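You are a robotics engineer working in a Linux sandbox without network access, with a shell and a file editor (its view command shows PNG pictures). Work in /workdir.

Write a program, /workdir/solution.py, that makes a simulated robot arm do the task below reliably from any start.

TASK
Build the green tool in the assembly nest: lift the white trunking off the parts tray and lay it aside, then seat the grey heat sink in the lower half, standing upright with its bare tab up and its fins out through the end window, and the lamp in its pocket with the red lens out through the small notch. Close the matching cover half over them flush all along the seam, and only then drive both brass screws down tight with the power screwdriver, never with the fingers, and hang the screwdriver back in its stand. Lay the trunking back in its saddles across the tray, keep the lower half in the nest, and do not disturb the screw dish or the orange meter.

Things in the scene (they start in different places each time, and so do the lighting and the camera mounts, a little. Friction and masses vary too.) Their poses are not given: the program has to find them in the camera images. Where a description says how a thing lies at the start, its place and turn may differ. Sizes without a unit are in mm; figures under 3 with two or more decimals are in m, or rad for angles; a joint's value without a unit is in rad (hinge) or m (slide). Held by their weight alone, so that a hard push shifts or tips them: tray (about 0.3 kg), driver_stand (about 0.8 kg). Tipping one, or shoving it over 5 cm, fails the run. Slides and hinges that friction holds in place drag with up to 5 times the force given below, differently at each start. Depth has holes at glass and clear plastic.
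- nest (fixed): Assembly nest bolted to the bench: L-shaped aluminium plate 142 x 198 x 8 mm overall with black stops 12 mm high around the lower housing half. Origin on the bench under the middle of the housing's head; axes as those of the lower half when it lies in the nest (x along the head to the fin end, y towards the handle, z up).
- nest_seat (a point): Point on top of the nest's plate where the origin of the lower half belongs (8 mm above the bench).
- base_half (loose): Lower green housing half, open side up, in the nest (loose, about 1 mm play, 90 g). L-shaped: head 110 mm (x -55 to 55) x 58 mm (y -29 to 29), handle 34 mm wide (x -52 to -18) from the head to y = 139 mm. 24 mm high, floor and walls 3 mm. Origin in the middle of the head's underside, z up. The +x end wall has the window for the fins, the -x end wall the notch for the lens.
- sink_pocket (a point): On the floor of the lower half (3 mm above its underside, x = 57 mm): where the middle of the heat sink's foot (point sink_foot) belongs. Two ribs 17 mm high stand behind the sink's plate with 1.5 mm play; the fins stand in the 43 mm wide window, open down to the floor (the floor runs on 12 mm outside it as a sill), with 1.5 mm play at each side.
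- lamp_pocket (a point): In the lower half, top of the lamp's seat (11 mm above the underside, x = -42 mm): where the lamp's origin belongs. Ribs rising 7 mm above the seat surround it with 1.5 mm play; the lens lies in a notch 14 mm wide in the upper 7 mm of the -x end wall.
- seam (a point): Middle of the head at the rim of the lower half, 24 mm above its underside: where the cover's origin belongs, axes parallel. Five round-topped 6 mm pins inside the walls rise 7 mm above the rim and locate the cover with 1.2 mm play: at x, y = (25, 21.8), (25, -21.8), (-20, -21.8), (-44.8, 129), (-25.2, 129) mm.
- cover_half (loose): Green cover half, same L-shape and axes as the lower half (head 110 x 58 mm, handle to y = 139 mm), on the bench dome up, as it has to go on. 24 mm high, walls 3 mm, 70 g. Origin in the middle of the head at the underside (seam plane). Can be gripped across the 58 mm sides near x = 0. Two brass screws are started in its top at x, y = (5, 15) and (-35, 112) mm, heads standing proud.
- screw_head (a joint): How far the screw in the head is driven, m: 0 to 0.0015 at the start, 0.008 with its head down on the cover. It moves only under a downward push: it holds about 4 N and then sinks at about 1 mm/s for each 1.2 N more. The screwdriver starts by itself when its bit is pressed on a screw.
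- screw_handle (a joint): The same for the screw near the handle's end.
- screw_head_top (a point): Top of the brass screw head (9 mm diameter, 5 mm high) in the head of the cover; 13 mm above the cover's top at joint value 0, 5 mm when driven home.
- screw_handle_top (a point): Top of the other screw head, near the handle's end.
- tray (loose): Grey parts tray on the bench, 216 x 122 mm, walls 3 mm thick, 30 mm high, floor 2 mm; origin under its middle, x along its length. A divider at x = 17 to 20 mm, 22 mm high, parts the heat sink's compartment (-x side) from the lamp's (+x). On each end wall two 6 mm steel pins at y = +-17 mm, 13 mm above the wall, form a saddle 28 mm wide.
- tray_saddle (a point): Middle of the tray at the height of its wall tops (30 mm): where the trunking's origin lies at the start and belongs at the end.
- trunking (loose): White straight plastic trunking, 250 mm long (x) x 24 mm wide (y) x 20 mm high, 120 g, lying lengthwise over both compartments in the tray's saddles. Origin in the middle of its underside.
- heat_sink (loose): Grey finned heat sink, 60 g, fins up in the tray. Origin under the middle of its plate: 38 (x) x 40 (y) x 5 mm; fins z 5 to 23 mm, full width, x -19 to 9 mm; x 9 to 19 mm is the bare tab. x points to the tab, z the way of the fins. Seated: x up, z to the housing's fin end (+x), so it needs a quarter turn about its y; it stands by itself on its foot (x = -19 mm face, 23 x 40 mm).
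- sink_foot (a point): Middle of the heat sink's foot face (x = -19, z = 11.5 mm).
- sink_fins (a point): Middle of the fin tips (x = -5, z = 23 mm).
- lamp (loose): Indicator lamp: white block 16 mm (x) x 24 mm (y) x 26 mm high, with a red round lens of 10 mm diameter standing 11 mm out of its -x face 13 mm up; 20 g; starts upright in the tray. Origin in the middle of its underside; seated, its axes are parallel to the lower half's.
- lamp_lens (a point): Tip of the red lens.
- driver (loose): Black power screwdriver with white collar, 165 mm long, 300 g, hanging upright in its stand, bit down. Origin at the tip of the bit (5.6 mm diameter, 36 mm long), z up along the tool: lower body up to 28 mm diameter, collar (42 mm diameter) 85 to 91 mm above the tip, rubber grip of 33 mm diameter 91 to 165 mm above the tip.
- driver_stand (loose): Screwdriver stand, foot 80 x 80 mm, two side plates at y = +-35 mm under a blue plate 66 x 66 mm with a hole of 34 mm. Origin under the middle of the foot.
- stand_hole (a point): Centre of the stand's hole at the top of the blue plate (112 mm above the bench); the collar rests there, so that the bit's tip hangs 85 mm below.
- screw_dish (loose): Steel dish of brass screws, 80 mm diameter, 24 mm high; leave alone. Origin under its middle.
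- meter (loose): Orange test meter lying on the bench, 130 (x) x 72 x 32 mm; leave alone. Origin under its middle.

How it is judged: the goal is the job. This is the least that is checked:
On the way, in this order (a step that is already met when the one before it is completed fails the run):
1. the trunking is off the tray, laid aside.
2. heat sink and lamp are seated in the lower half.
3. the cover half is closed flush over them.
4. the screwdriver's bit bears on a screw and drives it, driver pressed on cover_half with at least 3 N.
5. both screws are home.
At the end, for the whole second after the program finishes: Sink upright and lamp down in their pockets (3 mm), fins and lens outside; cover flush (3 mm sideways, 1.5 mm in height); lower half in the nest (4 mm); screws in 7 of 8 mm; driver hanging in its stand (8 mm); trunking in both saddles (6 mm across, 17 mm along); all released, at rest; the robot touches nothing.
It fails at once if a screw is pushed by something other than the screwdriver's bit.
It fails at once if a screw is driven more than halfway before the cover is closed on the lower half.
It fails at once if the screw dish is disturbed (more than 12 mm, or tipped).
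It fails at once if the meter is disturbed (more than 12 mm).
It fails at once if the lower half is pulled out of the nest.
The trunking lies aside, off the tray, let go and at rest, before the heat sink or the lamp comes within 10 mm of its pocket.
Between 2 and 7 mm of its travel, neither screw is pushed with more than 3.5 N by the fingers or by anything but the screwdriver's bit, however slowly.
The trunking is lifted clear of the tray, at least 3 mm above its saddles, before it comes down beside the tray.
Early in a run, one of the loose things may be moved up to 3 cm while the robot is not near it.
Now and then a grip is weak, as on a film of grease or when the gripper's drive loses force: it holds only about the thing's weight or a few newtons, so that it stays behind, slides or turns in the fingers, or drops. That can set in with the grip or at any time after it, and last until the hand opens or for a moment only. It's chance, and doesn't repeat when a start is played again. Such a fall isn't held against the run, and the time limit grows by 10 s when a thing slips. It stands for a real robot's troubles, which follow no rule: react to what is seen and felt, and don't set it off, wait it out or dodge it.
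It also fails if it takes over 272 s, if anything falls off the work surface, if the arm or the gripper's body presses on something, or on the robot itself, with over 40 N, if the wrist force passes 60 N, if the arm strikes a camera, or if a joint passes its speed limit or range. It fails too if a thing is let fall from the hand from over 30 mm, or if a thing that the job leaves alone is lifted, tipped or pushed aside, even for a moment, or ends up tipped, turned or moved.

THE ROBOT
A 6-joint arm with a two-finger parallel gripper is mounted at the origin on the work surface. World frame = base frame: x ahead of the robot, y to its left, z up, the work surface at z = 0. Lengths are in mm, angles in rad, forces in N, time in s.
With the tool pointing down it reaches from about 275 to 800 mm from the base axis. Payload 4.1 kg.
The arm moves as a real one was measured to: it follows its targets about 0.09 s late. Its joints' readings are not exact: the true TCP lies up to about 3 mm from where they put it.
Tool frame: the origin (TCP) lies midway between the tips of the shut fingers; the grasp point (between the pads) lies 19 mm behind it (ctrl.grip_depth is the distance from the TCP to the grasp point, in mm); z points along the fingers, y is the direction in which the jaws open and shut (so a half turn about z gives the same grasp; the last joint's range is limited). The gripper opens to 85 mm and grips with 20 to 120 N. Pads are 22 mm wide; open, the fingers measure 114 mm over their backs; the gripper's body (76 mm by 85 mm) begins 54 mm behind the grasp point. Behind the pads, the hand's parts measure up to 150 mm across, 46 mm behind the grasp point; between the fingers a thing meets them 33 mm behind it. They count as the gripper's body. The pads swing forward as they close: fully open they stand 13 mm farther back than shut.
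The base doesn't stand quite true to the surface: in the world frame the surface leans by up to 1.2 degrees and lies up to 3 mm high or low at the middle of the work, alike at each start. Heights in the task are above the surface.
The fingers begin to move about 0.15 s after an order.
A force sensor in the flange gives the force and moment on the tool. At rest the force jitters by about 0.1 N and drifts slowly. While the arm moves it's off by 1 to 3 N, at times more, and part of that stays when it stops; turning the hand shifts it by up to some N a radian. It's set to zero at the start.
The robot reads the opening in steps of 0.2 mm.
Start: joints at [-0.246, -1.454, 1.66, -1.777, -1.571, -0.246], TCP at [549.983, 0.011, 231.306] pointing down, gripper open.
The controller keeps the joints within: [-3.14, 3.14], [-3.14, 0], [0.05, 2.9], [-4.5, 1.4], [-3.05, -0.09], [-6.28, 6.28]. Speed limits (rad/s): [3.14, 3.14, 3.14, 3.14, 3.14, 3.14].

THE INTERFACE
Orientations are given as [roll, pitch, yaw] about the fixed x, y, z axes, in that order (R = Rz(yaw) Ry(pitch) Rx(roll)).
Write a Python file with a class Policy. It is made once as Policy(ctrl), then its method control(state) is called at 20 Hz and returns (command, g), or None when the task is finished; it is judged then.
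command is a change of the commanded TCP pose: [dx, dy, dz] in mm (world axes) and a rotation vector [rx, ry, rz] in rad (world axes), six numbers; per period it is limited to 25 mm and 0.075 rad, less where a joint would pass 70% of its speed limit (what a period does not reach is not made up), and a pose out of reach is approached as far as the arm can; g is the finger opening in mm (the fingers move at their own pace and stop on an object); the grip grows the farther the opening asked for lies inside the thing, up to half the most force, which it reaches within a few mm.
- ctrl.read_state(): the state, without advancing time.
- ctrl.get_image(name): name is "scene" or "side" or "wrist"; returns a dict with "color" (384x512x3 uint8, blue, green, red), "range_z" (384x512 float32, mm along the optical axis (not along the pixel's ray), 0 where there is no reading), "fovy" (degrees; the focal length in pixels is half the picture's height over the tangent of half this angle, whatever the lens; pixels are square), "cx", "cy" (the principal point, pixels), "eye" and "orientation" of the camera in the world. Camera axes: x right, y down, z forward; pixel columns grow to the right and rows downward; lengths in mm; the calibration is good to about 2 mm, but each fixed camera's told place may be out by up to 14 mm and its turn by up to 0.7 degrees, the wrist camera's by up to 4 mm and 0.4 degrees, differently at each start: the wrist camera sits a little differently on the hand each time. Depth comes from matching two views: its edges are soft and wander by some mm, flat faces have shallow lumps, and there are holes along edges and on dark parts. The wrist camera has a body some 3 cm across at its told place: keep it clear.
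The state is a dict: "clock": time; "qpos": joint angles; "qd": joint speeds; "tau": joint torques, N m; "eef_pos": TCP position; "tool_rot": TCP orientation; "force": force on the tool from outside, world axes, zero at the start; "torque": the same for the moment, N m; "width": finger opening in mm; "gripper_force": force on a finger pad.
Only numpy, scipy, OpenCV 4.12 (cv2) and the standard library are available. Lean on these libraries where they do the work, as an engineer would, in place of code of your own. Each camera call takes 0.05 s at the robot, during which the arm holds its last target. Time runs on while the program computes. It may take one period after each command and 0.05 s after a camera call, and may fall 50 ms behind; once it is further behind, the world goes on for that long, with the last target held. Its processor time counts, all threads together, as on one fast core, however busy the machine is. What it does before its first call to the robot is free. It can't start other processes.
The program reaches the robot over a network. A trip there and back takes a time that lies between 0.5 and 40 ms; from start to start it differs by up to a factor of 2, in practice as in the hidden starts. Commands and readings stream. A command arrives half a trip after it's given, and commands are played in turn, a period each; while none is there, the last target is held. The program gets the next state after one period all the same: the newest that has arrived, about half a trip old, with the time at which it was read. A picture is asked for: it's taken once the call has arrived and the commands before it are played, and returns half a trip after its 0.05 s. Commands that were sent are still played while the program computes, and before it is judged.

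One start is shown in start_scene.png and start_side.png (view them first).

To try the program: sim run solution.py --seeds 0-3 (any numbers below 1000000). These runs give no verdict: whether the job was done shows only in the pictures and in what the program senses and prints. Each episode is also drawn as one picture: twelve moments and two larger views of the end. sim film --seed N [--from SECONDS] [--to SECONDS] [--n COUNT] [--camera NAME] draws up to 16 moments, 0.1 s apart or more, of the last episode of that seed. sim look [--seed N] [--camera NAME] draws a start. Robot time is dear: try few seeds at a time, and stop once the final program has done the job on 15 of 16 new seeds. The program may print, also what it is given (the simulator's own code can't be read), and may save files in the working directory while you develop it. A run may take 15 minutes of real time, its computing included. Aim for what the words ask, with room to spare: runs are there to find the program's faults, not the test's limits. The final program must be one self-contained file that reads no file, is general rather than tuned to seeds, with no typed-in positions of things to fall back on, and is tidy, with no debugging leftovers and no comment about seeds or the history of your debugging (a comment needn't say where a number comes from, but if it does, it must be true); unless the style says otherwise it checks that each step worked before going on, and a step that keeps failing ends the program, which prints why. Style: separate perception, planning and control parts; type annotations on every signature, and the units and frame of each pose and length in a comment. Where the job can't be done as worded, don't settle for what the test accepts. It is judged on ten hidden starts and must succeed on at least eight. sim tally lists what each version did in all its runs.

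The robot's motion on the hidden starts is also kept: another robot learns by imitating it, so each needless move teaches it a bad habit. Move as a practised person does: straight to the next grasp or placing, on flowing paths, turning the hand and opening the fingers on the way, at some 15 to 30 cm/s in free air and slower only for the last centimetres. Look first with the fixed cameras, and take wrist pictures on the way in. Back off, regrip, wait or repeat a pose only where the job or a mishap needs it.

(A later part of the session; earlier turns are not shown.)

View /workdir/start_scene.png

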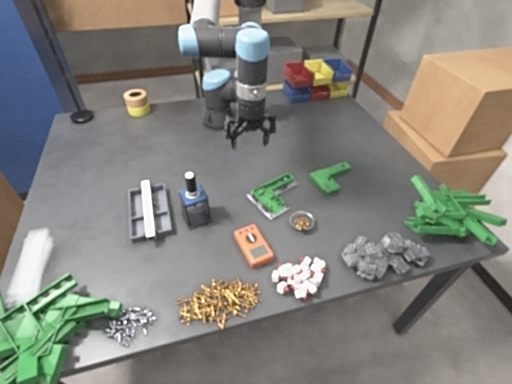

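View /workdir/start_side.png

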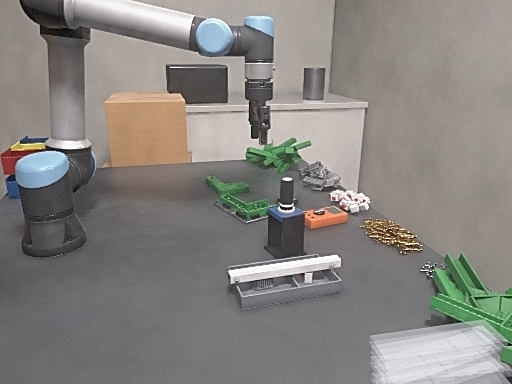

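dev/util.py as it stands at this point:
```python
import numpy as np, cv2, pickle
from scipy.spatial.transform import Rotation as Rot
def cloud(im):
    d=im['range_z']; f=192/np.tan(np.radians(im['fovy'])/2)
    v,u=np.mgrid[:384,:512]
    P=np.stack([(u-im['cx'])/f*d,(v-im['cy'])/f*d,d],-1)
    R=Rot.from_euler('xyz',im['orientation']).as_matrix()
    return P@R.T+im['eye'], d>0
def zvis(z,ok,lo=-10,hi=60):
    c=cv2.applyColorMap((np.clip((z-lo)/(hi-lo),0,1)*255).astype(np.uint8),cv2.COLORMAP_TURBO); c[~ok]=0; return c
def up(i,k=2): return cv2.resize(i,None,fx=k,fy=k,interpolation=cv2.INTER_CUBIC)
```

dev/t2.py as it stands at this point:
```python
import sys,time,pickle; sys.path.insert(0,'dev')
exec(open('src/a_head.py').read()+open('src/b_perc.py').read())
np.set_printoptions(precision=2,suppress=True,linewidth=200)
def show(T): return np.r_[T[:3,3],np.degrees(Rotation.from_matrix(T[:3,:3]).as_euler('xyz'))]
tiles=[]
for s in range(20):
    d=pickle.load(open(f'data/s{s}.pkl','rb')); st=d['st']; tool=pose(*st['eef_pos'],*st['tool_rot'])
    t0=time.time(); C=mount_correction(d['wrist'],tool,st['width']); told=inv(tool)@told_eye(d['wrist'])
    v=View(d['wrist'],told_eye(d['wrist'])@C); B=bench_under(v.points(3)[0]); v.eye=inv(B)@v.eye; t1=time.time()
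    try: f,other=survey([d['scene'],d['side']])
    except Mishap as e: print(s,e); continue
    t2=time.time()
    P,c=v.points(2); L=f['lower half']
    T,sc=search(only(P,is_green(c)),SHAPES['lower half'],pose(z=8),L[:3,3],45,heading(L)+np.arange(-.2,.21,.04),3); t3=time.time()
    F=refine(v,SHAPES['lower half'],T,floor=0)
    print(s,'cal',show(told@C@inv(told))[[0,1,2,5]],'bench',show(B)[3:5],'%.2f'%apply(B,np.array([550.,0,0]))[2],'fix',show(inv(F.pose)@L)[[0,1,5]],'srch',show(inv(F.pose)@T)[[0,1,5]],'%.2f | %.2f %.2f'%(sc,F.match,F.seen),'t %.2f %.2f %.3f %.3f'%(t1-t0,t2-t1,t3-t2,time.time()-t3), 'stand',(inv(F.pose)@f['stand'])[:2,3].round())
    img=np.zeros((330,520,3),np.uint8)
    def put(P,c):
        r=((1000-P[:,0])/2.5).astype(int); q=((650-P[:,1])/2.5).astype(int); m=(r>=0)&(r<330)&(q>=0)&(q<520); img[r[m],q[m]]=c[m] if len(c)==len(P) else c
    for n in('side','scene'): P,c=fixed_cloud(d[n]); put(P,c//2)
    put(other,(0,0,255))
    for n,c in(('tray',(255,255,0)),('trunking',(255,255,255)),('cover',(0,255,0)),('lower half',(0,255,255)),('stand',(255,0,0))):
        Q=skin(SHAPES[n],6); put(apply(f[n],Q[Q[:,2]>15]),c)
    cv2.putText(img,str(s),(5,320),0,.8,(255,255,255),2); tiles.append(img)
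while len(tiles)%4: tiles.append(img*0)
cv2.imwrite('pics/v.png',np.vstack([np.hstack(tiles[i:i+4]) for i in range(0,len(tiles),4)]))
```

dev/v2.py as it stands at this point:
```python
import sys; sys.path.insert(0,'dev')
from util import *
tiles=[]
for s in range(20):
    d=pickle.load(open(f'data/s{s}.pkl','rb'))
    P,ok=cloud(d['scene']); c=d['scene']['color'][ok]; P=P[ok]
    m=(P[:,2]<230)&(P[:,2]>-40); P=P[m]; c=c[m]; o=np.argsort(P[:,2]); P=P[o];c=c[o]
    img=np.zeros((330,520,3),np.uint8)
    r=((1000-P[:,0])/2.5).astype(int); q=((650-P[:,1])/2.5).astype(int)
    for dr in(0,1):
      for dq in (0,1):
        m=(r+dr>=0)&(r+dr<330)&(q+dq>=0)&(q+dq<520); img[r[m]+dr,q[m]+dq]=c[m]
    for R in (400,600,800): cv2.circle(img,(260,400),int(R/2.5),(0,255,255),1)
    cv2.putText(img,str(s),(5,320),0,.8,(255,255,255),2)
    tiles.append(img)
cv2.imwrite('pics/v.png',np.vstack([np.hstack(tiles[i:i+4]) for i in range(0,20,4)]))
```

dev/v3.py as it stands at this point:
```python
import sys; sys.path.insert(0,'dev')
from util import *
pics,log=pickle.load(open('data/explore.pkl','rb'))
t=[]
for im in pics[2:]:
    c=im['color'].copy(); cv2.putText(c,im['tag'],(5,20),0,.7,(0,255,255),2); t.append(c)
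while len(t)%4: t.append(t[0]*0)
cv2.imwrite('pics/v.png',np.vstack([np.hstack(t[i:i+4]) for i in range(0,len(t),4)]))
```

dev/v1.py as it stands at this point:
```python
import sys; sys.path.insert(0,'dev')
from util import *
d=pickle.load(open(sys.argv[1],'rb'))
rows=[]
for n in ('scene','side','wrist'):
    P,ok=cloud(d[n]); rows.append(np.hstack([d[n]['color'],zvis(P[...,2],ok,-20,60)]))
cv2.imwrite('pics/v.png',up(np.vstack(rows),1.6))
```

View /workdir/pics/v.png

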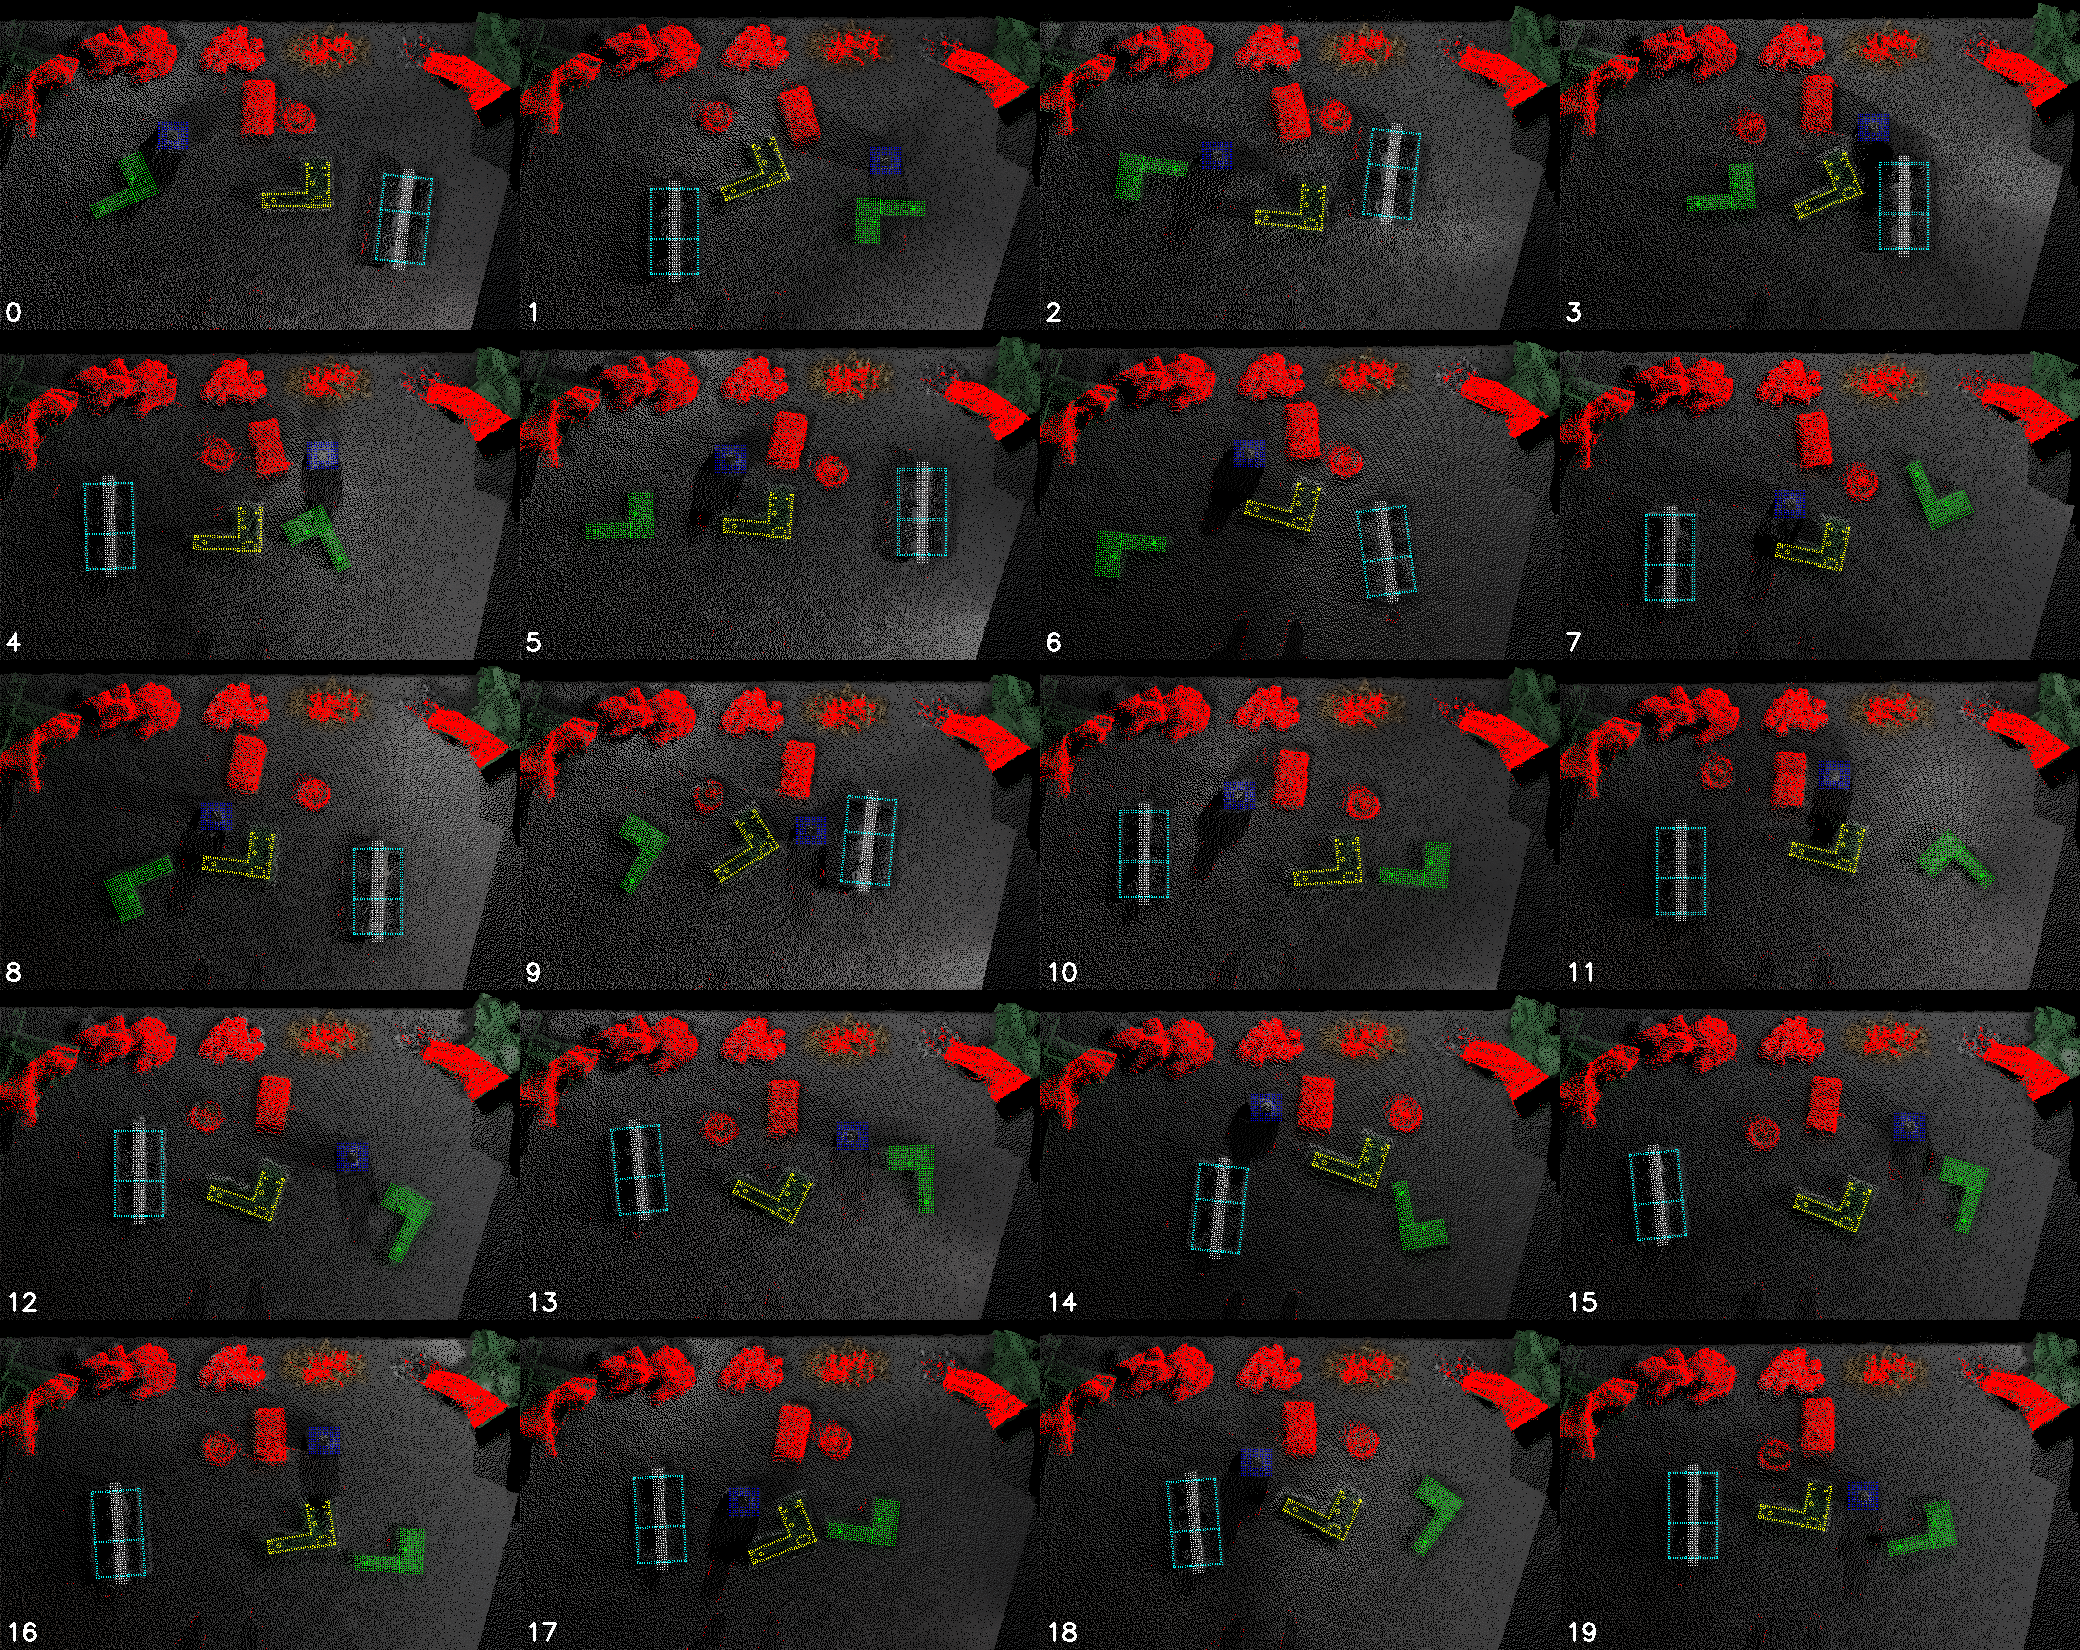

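```bash
cd /workdir; cat > dev/t3.py <<'E'
import sys,time,pickle; sys.path.insert(0,'dev')
exec(open('src/a_head.py').read()+open('src/b_perc.py').read())
from scipy.ndimage import map_coordinates
np.set_printoptions(precision=2,suppress=True,linewidth=200)
tiles=[]
def one(tag,im,st):
    tool=pose(*st['eef_pos'],*st['tool_rot']); w=st['width']
    told=inv(tool)@told_eye(im); view=View(im,told)
    fit=refine(view,pads(w),np.eye(4),(0,1,5),blurs=(9,9,6)+COARSE_TO_FINE)
    along=np.arange(-12,12,.1); out=[]
    for side in SIDES:
        prof=0; dep=0
        for ac in np.linspace(2,5,7):
            line=apply(fit.pose,np.stack(np.broadcast_arrays(11.0,side*(w/2+ac),along-pad_setback(w)),1)); u,v=view.pixels(line).T
            prof=prof+np.stack([map_coordinates(im['color'][...,k].astype(float),[v,u],order=1) for k in range(3)],1)/7
            dep=dep+(view.depth[np.round(v).astype(int),np.round(u).astype(int)]<apply(inv(told),line)[:,2]+30)/7
        g=np.linalg.norm(prof[10:]-prof[:-10],axis=1); out+=[along[np.argmax(g)+5],g.max(),along[0]+.1*dep.sum()]
    v=View(im,told_eye(im)); B=bench_under(v.points(3)[0])
    print(tag,np.array(out),'raw bench %.2f'%apply(B,np.array([550.,0,0]))[2],fit.pose[:2,3])
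    img=up(im['color'][235:330,130:512],4)
    for s in pads(w):
        c=view.pixels(apply(fit.pose,np.array(s)[CORNERS]))
        for p in c: cv2.circle(img,tuple(((p-[130,235]+.5)*4).astype(int).tolist()),3,(0,0,255),-1)
    tiles.append(img)
from util import up
for s in range(20):
    d=pickle.load(open(f'data/s{s}.pkl','rb')); one(s,d['wrist'],d['st'])
pics,log=pickle.load(open('data/explore.pkl','rb'))
for im in pics[3:13]: one(im['tag'],im,im['st'])
cv2.imwrite('pics/v.png',np.vstack([tiles[i] for i in (0,3,4,28)]))
E
OMP_NUM_THREADS=1 python3 dev/t3.py
```

View /workdir/pics/v.png

```text
0 [-4.   51.26 -3.8  -4.   66.07 -3.77] raw bench 2.48 [-2.09  1.55]
1 [ -3.3   11.02  -2.96  -3.6  134.98  -4.3 ] raw bench 1.82 [-1.55 -2.45]
2 [ -3.2   97.96  -1.91   8.6  118.14  -1.74] raw bench 2.36 [-2.85  0.53]
3 [-5.3  87.4  -5.63 -5.3  37.54 -5.3 ] raw bench 3.48 [0.38 0.45]
4 [-0.2  80.92  1.36  0.3  31.77  1.3 ] raw bench -3.02 [0.74 0.43]
5 [-1.8  62.22 -0.66 -2.5  49.39 -0.76] raw bench 1.55 [2.93 1.  ]
6 [ -5.8  132.83  -5.04  -6.    53.01  -5.1 ] raw bench 3.81 [-0.13  1.62]
7 [ -4.7   15.15  -4.71  -4.6  130.14  -3.61] raw bench 3.76 [ 0.26 -1.1 ]
8 [ -4.4  155.13  -3.51   1.7  123.9   -3.44] raw bench 2.10 [-1.06 -1.24]
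9 [ 4.   35.74 -3.61 -4.9  39.08 -5.13] raw bench 4.50 [0.25 1.61]
10 [  6.3   35.82  -0.1   -1.3  159.73  -0.3 ] raw bench -0.27 [-2.22 -2.3 ]
11 [ -2.1  103.    -2.54  -1.5   36.84  -1.  ] raw bench -0.61 [-3.31  1.24]
12 [-5.5  66.   -4.71  5.2  68.13 -5.71] raw bench 4.24 [ 1.31 -0.06]
13 [-5.1  59.74 -4.36 -5.4  30.49 -4.83] raw bench 4.10 [-0.04  2.11]
14 [-4.2   6.66 -1.69 -4.3  22.8  -3.84] raw bench 2.51 [-1.74  1.19]
15 [-6.   49.49 -5.91 -6.4  18.39 -5.51] raw bench 3.78 [ 0.81 -3.33]
16 [ 7.1  20.19 -4.14 -5.7  27.03 -5.87] raw bench 4.64 [-1.91 -0.64]
17 [ 8.4  99.35 -4.9  -5.9  90.68 -5.73] raw bench 4.58 [ 2.41 -0.6 ]
18 [-5.6  83.48 -5.59 -5.1  71.73 -4.2 ] raw bench 3.01 [-2.61  0.95]
19 [ 3.2  72.08 -3.01 -2.9  26.06 -2.34] raw bench 0.42 [-1.32 -1.71]
nest150 [-3.3  49.08 -3.23 -3.2  42.33 -2.34] raw bench 2.09 [-2.86  0.56]
nest90 [-3.2  44.09 -2.86 -2.2  20.04 -1.44] raw bench 1.78 [-2.92  0.56]
nest50 [  3.6   27.95   4.6    0.4  126.27   6.36] raw bench 1.60 [-2.93  0.5 ]
nestyaw90 [-3.6  74.2  -2.97 -3.   26.16 -2.1 ] raw bench 2.20 [-2.87  0.49]
nestyaw180 [ -3.2   59.79  -2.84   0.5  105.12  -1.97] raw bench 2.14 [-2.95  0.55]
nestyaw-90 [ -3.3   54.01  -3.09   3.   100.21  -2.2 ] raw bench 2.07 [-2.88  0.54]
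w58 [-3.3  32.66 -3.53 -2.2  21.34 -4.  ] raw bench 2.05 [-2.69  0.54]
w40 [ 8.9  44.74 -2.81 -2.6  37.59 -2.17] raw bench 2.05 [-2.8   0.54]
w24 [ 4.2  89.79 -2.43 -2.9  65.83 -4.51] raw bench 2.04 [-2.89  0.6 ]
w0 [-3.1  38.08 -2.59 -3.7  61.22 -4.6 ] raw bench 2.07 [-2.73  0.43]
```

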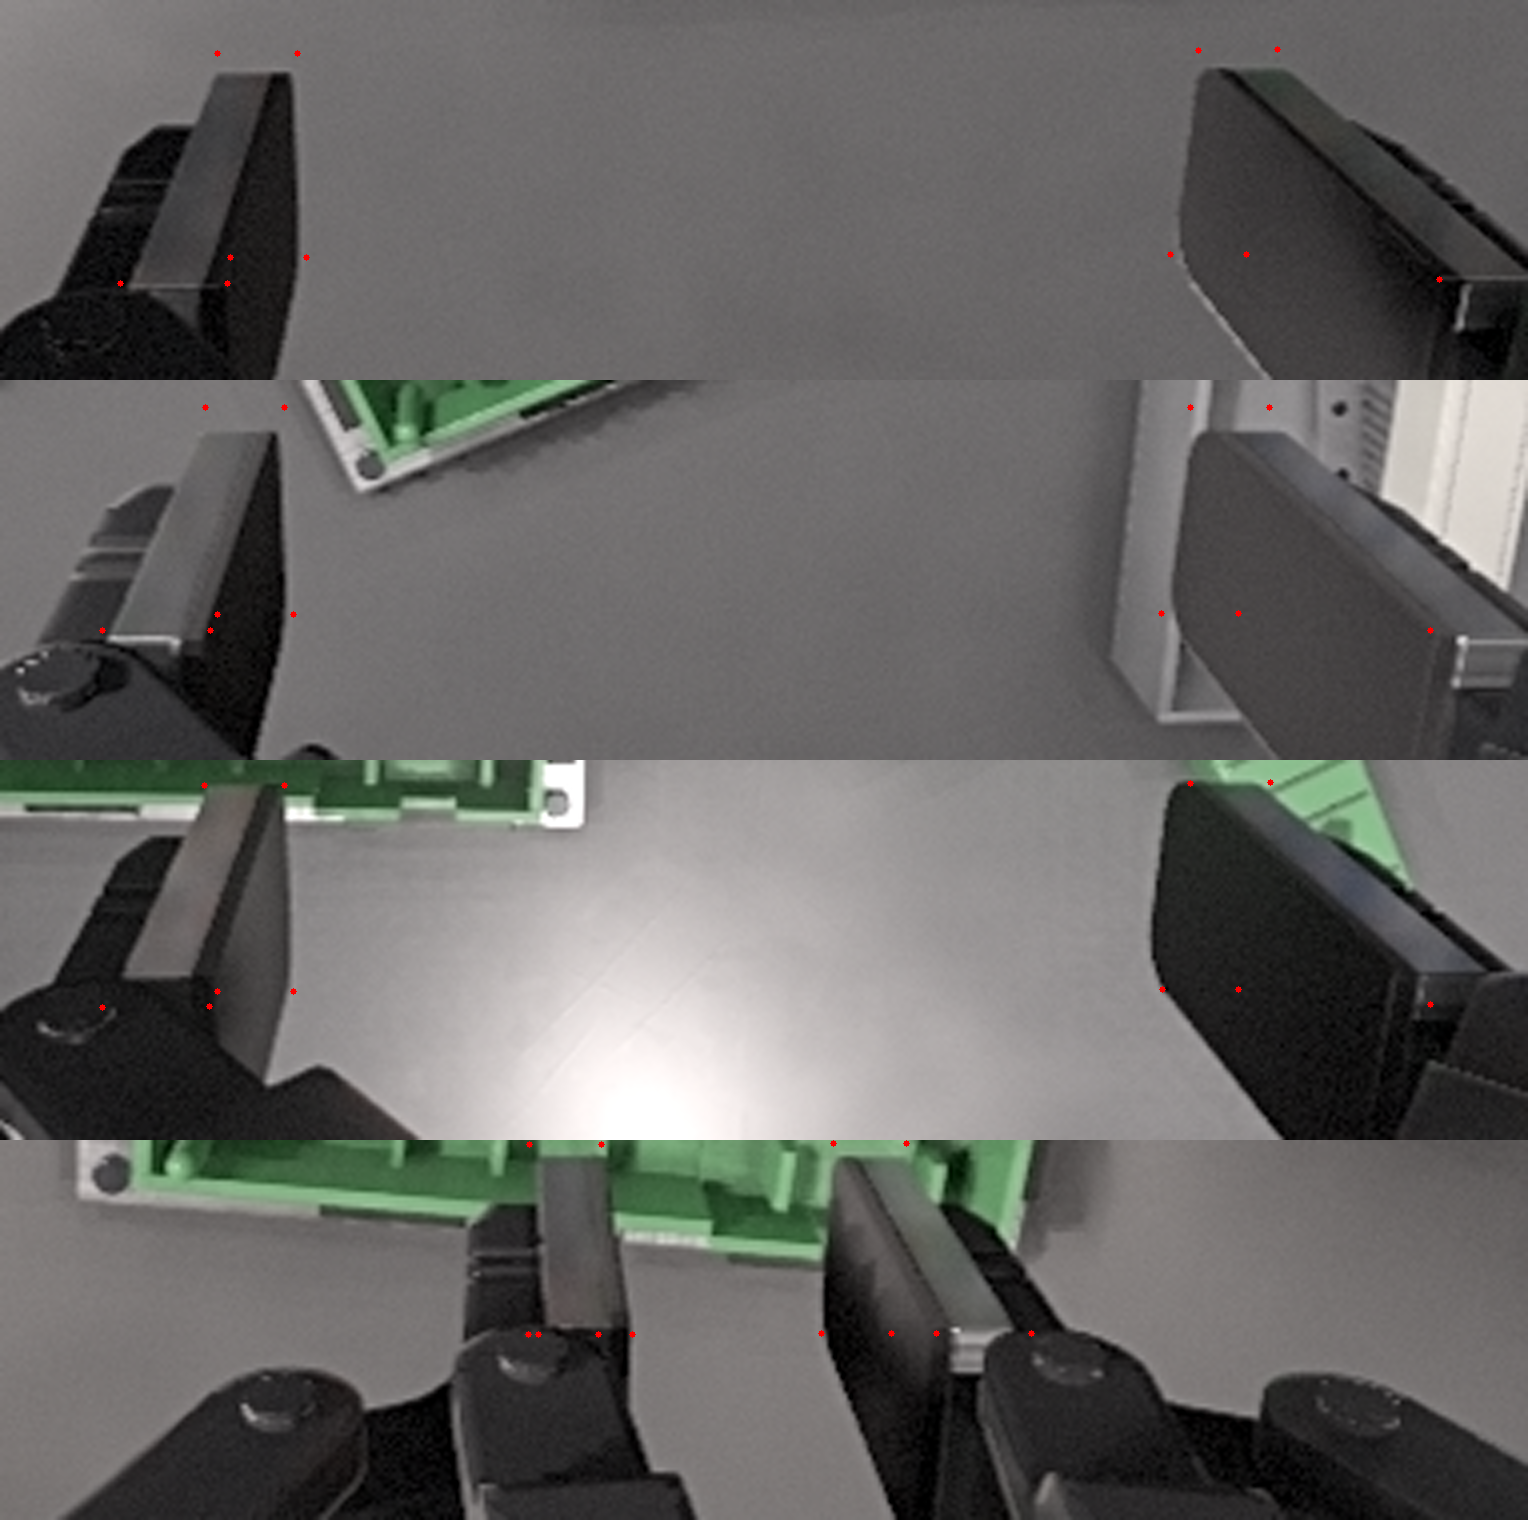

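```bash
cd /workdir; cat src/a_head.py src/b_perc.py > dev/probe.py; cat >> dev/probe.py <<'E'
class Policy:
    def __init__(s,c): s.c=c; s.gen=None; s.g=85
    def move(s,p,v):
        d=np.array(p,float)-s.p; n=int(max(np.linalg.norm(d)/v,.3)*20)+1; t=np.linspace(0,1,n+1)
        for k in np.diff(t*t*(3-2*t)): yield np.r_[d*k,0,0,0]
        s.p=np.array(p,float)
    def run(s):
        st=s.st; s.p=st['eef_pos'].copy(); im=s.c.get_image('wrist'); C=mount_correction(im,pose(*st['eef_pos'],*st['tool_rot']),st['width'])
        s.g=0; yield from s.move([390,0,40],200)
        for _ in range(4): yield np.zeros(6)
        im=s.c.get_image('wrist'); P,_=View(im,told_eye(im)@C).points(); P=P[(np.hypot(P[:,0]-400,P[:,1])<45)&(P[:,2]<9)]; z=np.median(P[:,2]); print('cam bench',z)
        yield from s.move([390,0,z+6],100)
        for _ in range(6): yield np.zeros(6)
        f0=s.st['force'][2]; out=[]
        while s.st['force'][2]-f0<15:
            out.append((s.p[2]-z,s.st['eef_pos'][2]-z,s.st['force'][2]-f0)); s.p[2]-=.12; yield np.r_[0,0,-.12,0,0,0]
        for _ in range(8): out.append((s.p[2]-z,s.st['eef_pos'][2]-z,s.st['force'][2]-f0)); yield np.zeros(6)
        print(' | '.join('%.2f %.2f %.1f'%o for o in out[-26:]))
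        yield from s.move([390,0,20],100)
    def control(s,st):
        s.st=st; s.gen=s.gen or s.run(); c=next(s.gen,None); return None if c is None else (c,s.g)
E
sim run dev/probe.py --seeds 3-5
```

```text
seed 3: ran (5.38 s)
  peaks (forces smoothed over 0.04 s; joint_speed as a share of its limit): {'wrist_N': 25.65, 'joint_speed': 0.27}
  printed:
    cam bench -0.99552155
    5.52 5.74 0.1 | 5.40 5.61 -0.0 | 5.28 5.50 -0.1 | 5.16 5.38 -0.1 | 5.04 5.26 0.1 | 4.92 5.13 -0.3 | 4.80 5.01 -0.0 | 4.68 4.89 -0.1 | 4.56 4.77 0.3 | 4.44 4.64 0.2 | 4.32 4.53 -0.0 | 4.20 4.42 -0.1 | 4.08 4.29 -0.1 | 3.96 4.18 0.3 | 3.84 4.06 0.1 | 3.72 3.94 1.5 | 3.60 3.86 7.7 | 3.48 3.82 13.2 | 3.36 3.79 18.3 | 3.36 3.76 23.0 | 3.36 3.76 23.7 | 3.36 3.75 23.2 | 3.36 3.75 23.2 | 3.36 3.75 23.3 | 3.36 3.76 22.9 | 3.36 3.77 23.1
seed 4: ran (5.51 s)
  peaks (forces smoothed over 0.04 s; joint_speed as a share of its limit): {'wrist_N': 24.29, 'joint_speed': 0.27}
  printed:
    cam bench -0.6143646
    5.16 5.37 -0.1 | 5.04 5.25 0.2 | 4.92 5.13 0.2 | 4.80 5.00 0.1 | 4.68 4.88 0.2 | 4.56 4.77 0.2 | 4.44 4.64 0.2 | 4.32 4.52 0.4 | 4.20 4.40 0.1 | 4.08 4.28 0.1 | 3.96 4.16 0.2 | 3.84 4.03 0.4 | 3.72 3.92 0.3 | 3.60 3.80 0.4 | 3.48 3.69 -0.2 | 3.36 3.57 1.3 | 3.24 3.47 7.2 | 3.12 3.44 12.8 | 3.00 3.40 18.0 | 3.00 3.39 22.4 | 3.00 3.38 22.6 | 3.00 3.39 22.4 | 3.00 3.39 22.2 | 3.00 3.39 22.2 | 3.00 3.37 22.0 | 3.00 3.39 22.0
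seed 5: ran (5.96 s)
  peaks (forces smoothed over 0.04 s; joint_speed as a share of its limit): {'wrist_N': 24.79, 'joint_speed': 0.27}
  printed:
    cam bench 0.47200775
    4.08 4.26 0.3 | 3.96 4.15 0.6 | 3.84 4.02 0.3 | 3.72 3.90 0.6 | 3.60 3.77 0.4 | 3.48 3.67 0.6 | 3.36 3.54 0.5 | 3.24 3.43 0.5 | 3.12 3.31 0.3 | 3.00 3.18 0.1 | 2.88 3.06 -0.0 | 2.76 2.94 0.1 | 2.64 2.82 0.2 | 2.52 2.71 -0.1 | 2.40 2.59 0.2 | 2.28 2.46 1.4 | 2.16 2.39 7.4 | 2.04 2.35 12.9 | 1.92 2.31 18.3 | 1.92 2.29 22.7 | 1.92 2.29 23.0 | 1.92 2.30 22.7 | 1.92 2.28 22.7 | 1.92 2.30 22.1 | 1.92 2.30 22.4 | 1.92 2.31 22.3
seed 3 drawn, picture: /workdir/pics/film_24_3.png
seed 4 drawn, picture: /workdir/pics/film_24_4.png
seed 5 drawn, picture: /workdir/pics/film_24_5.png
3 run
```

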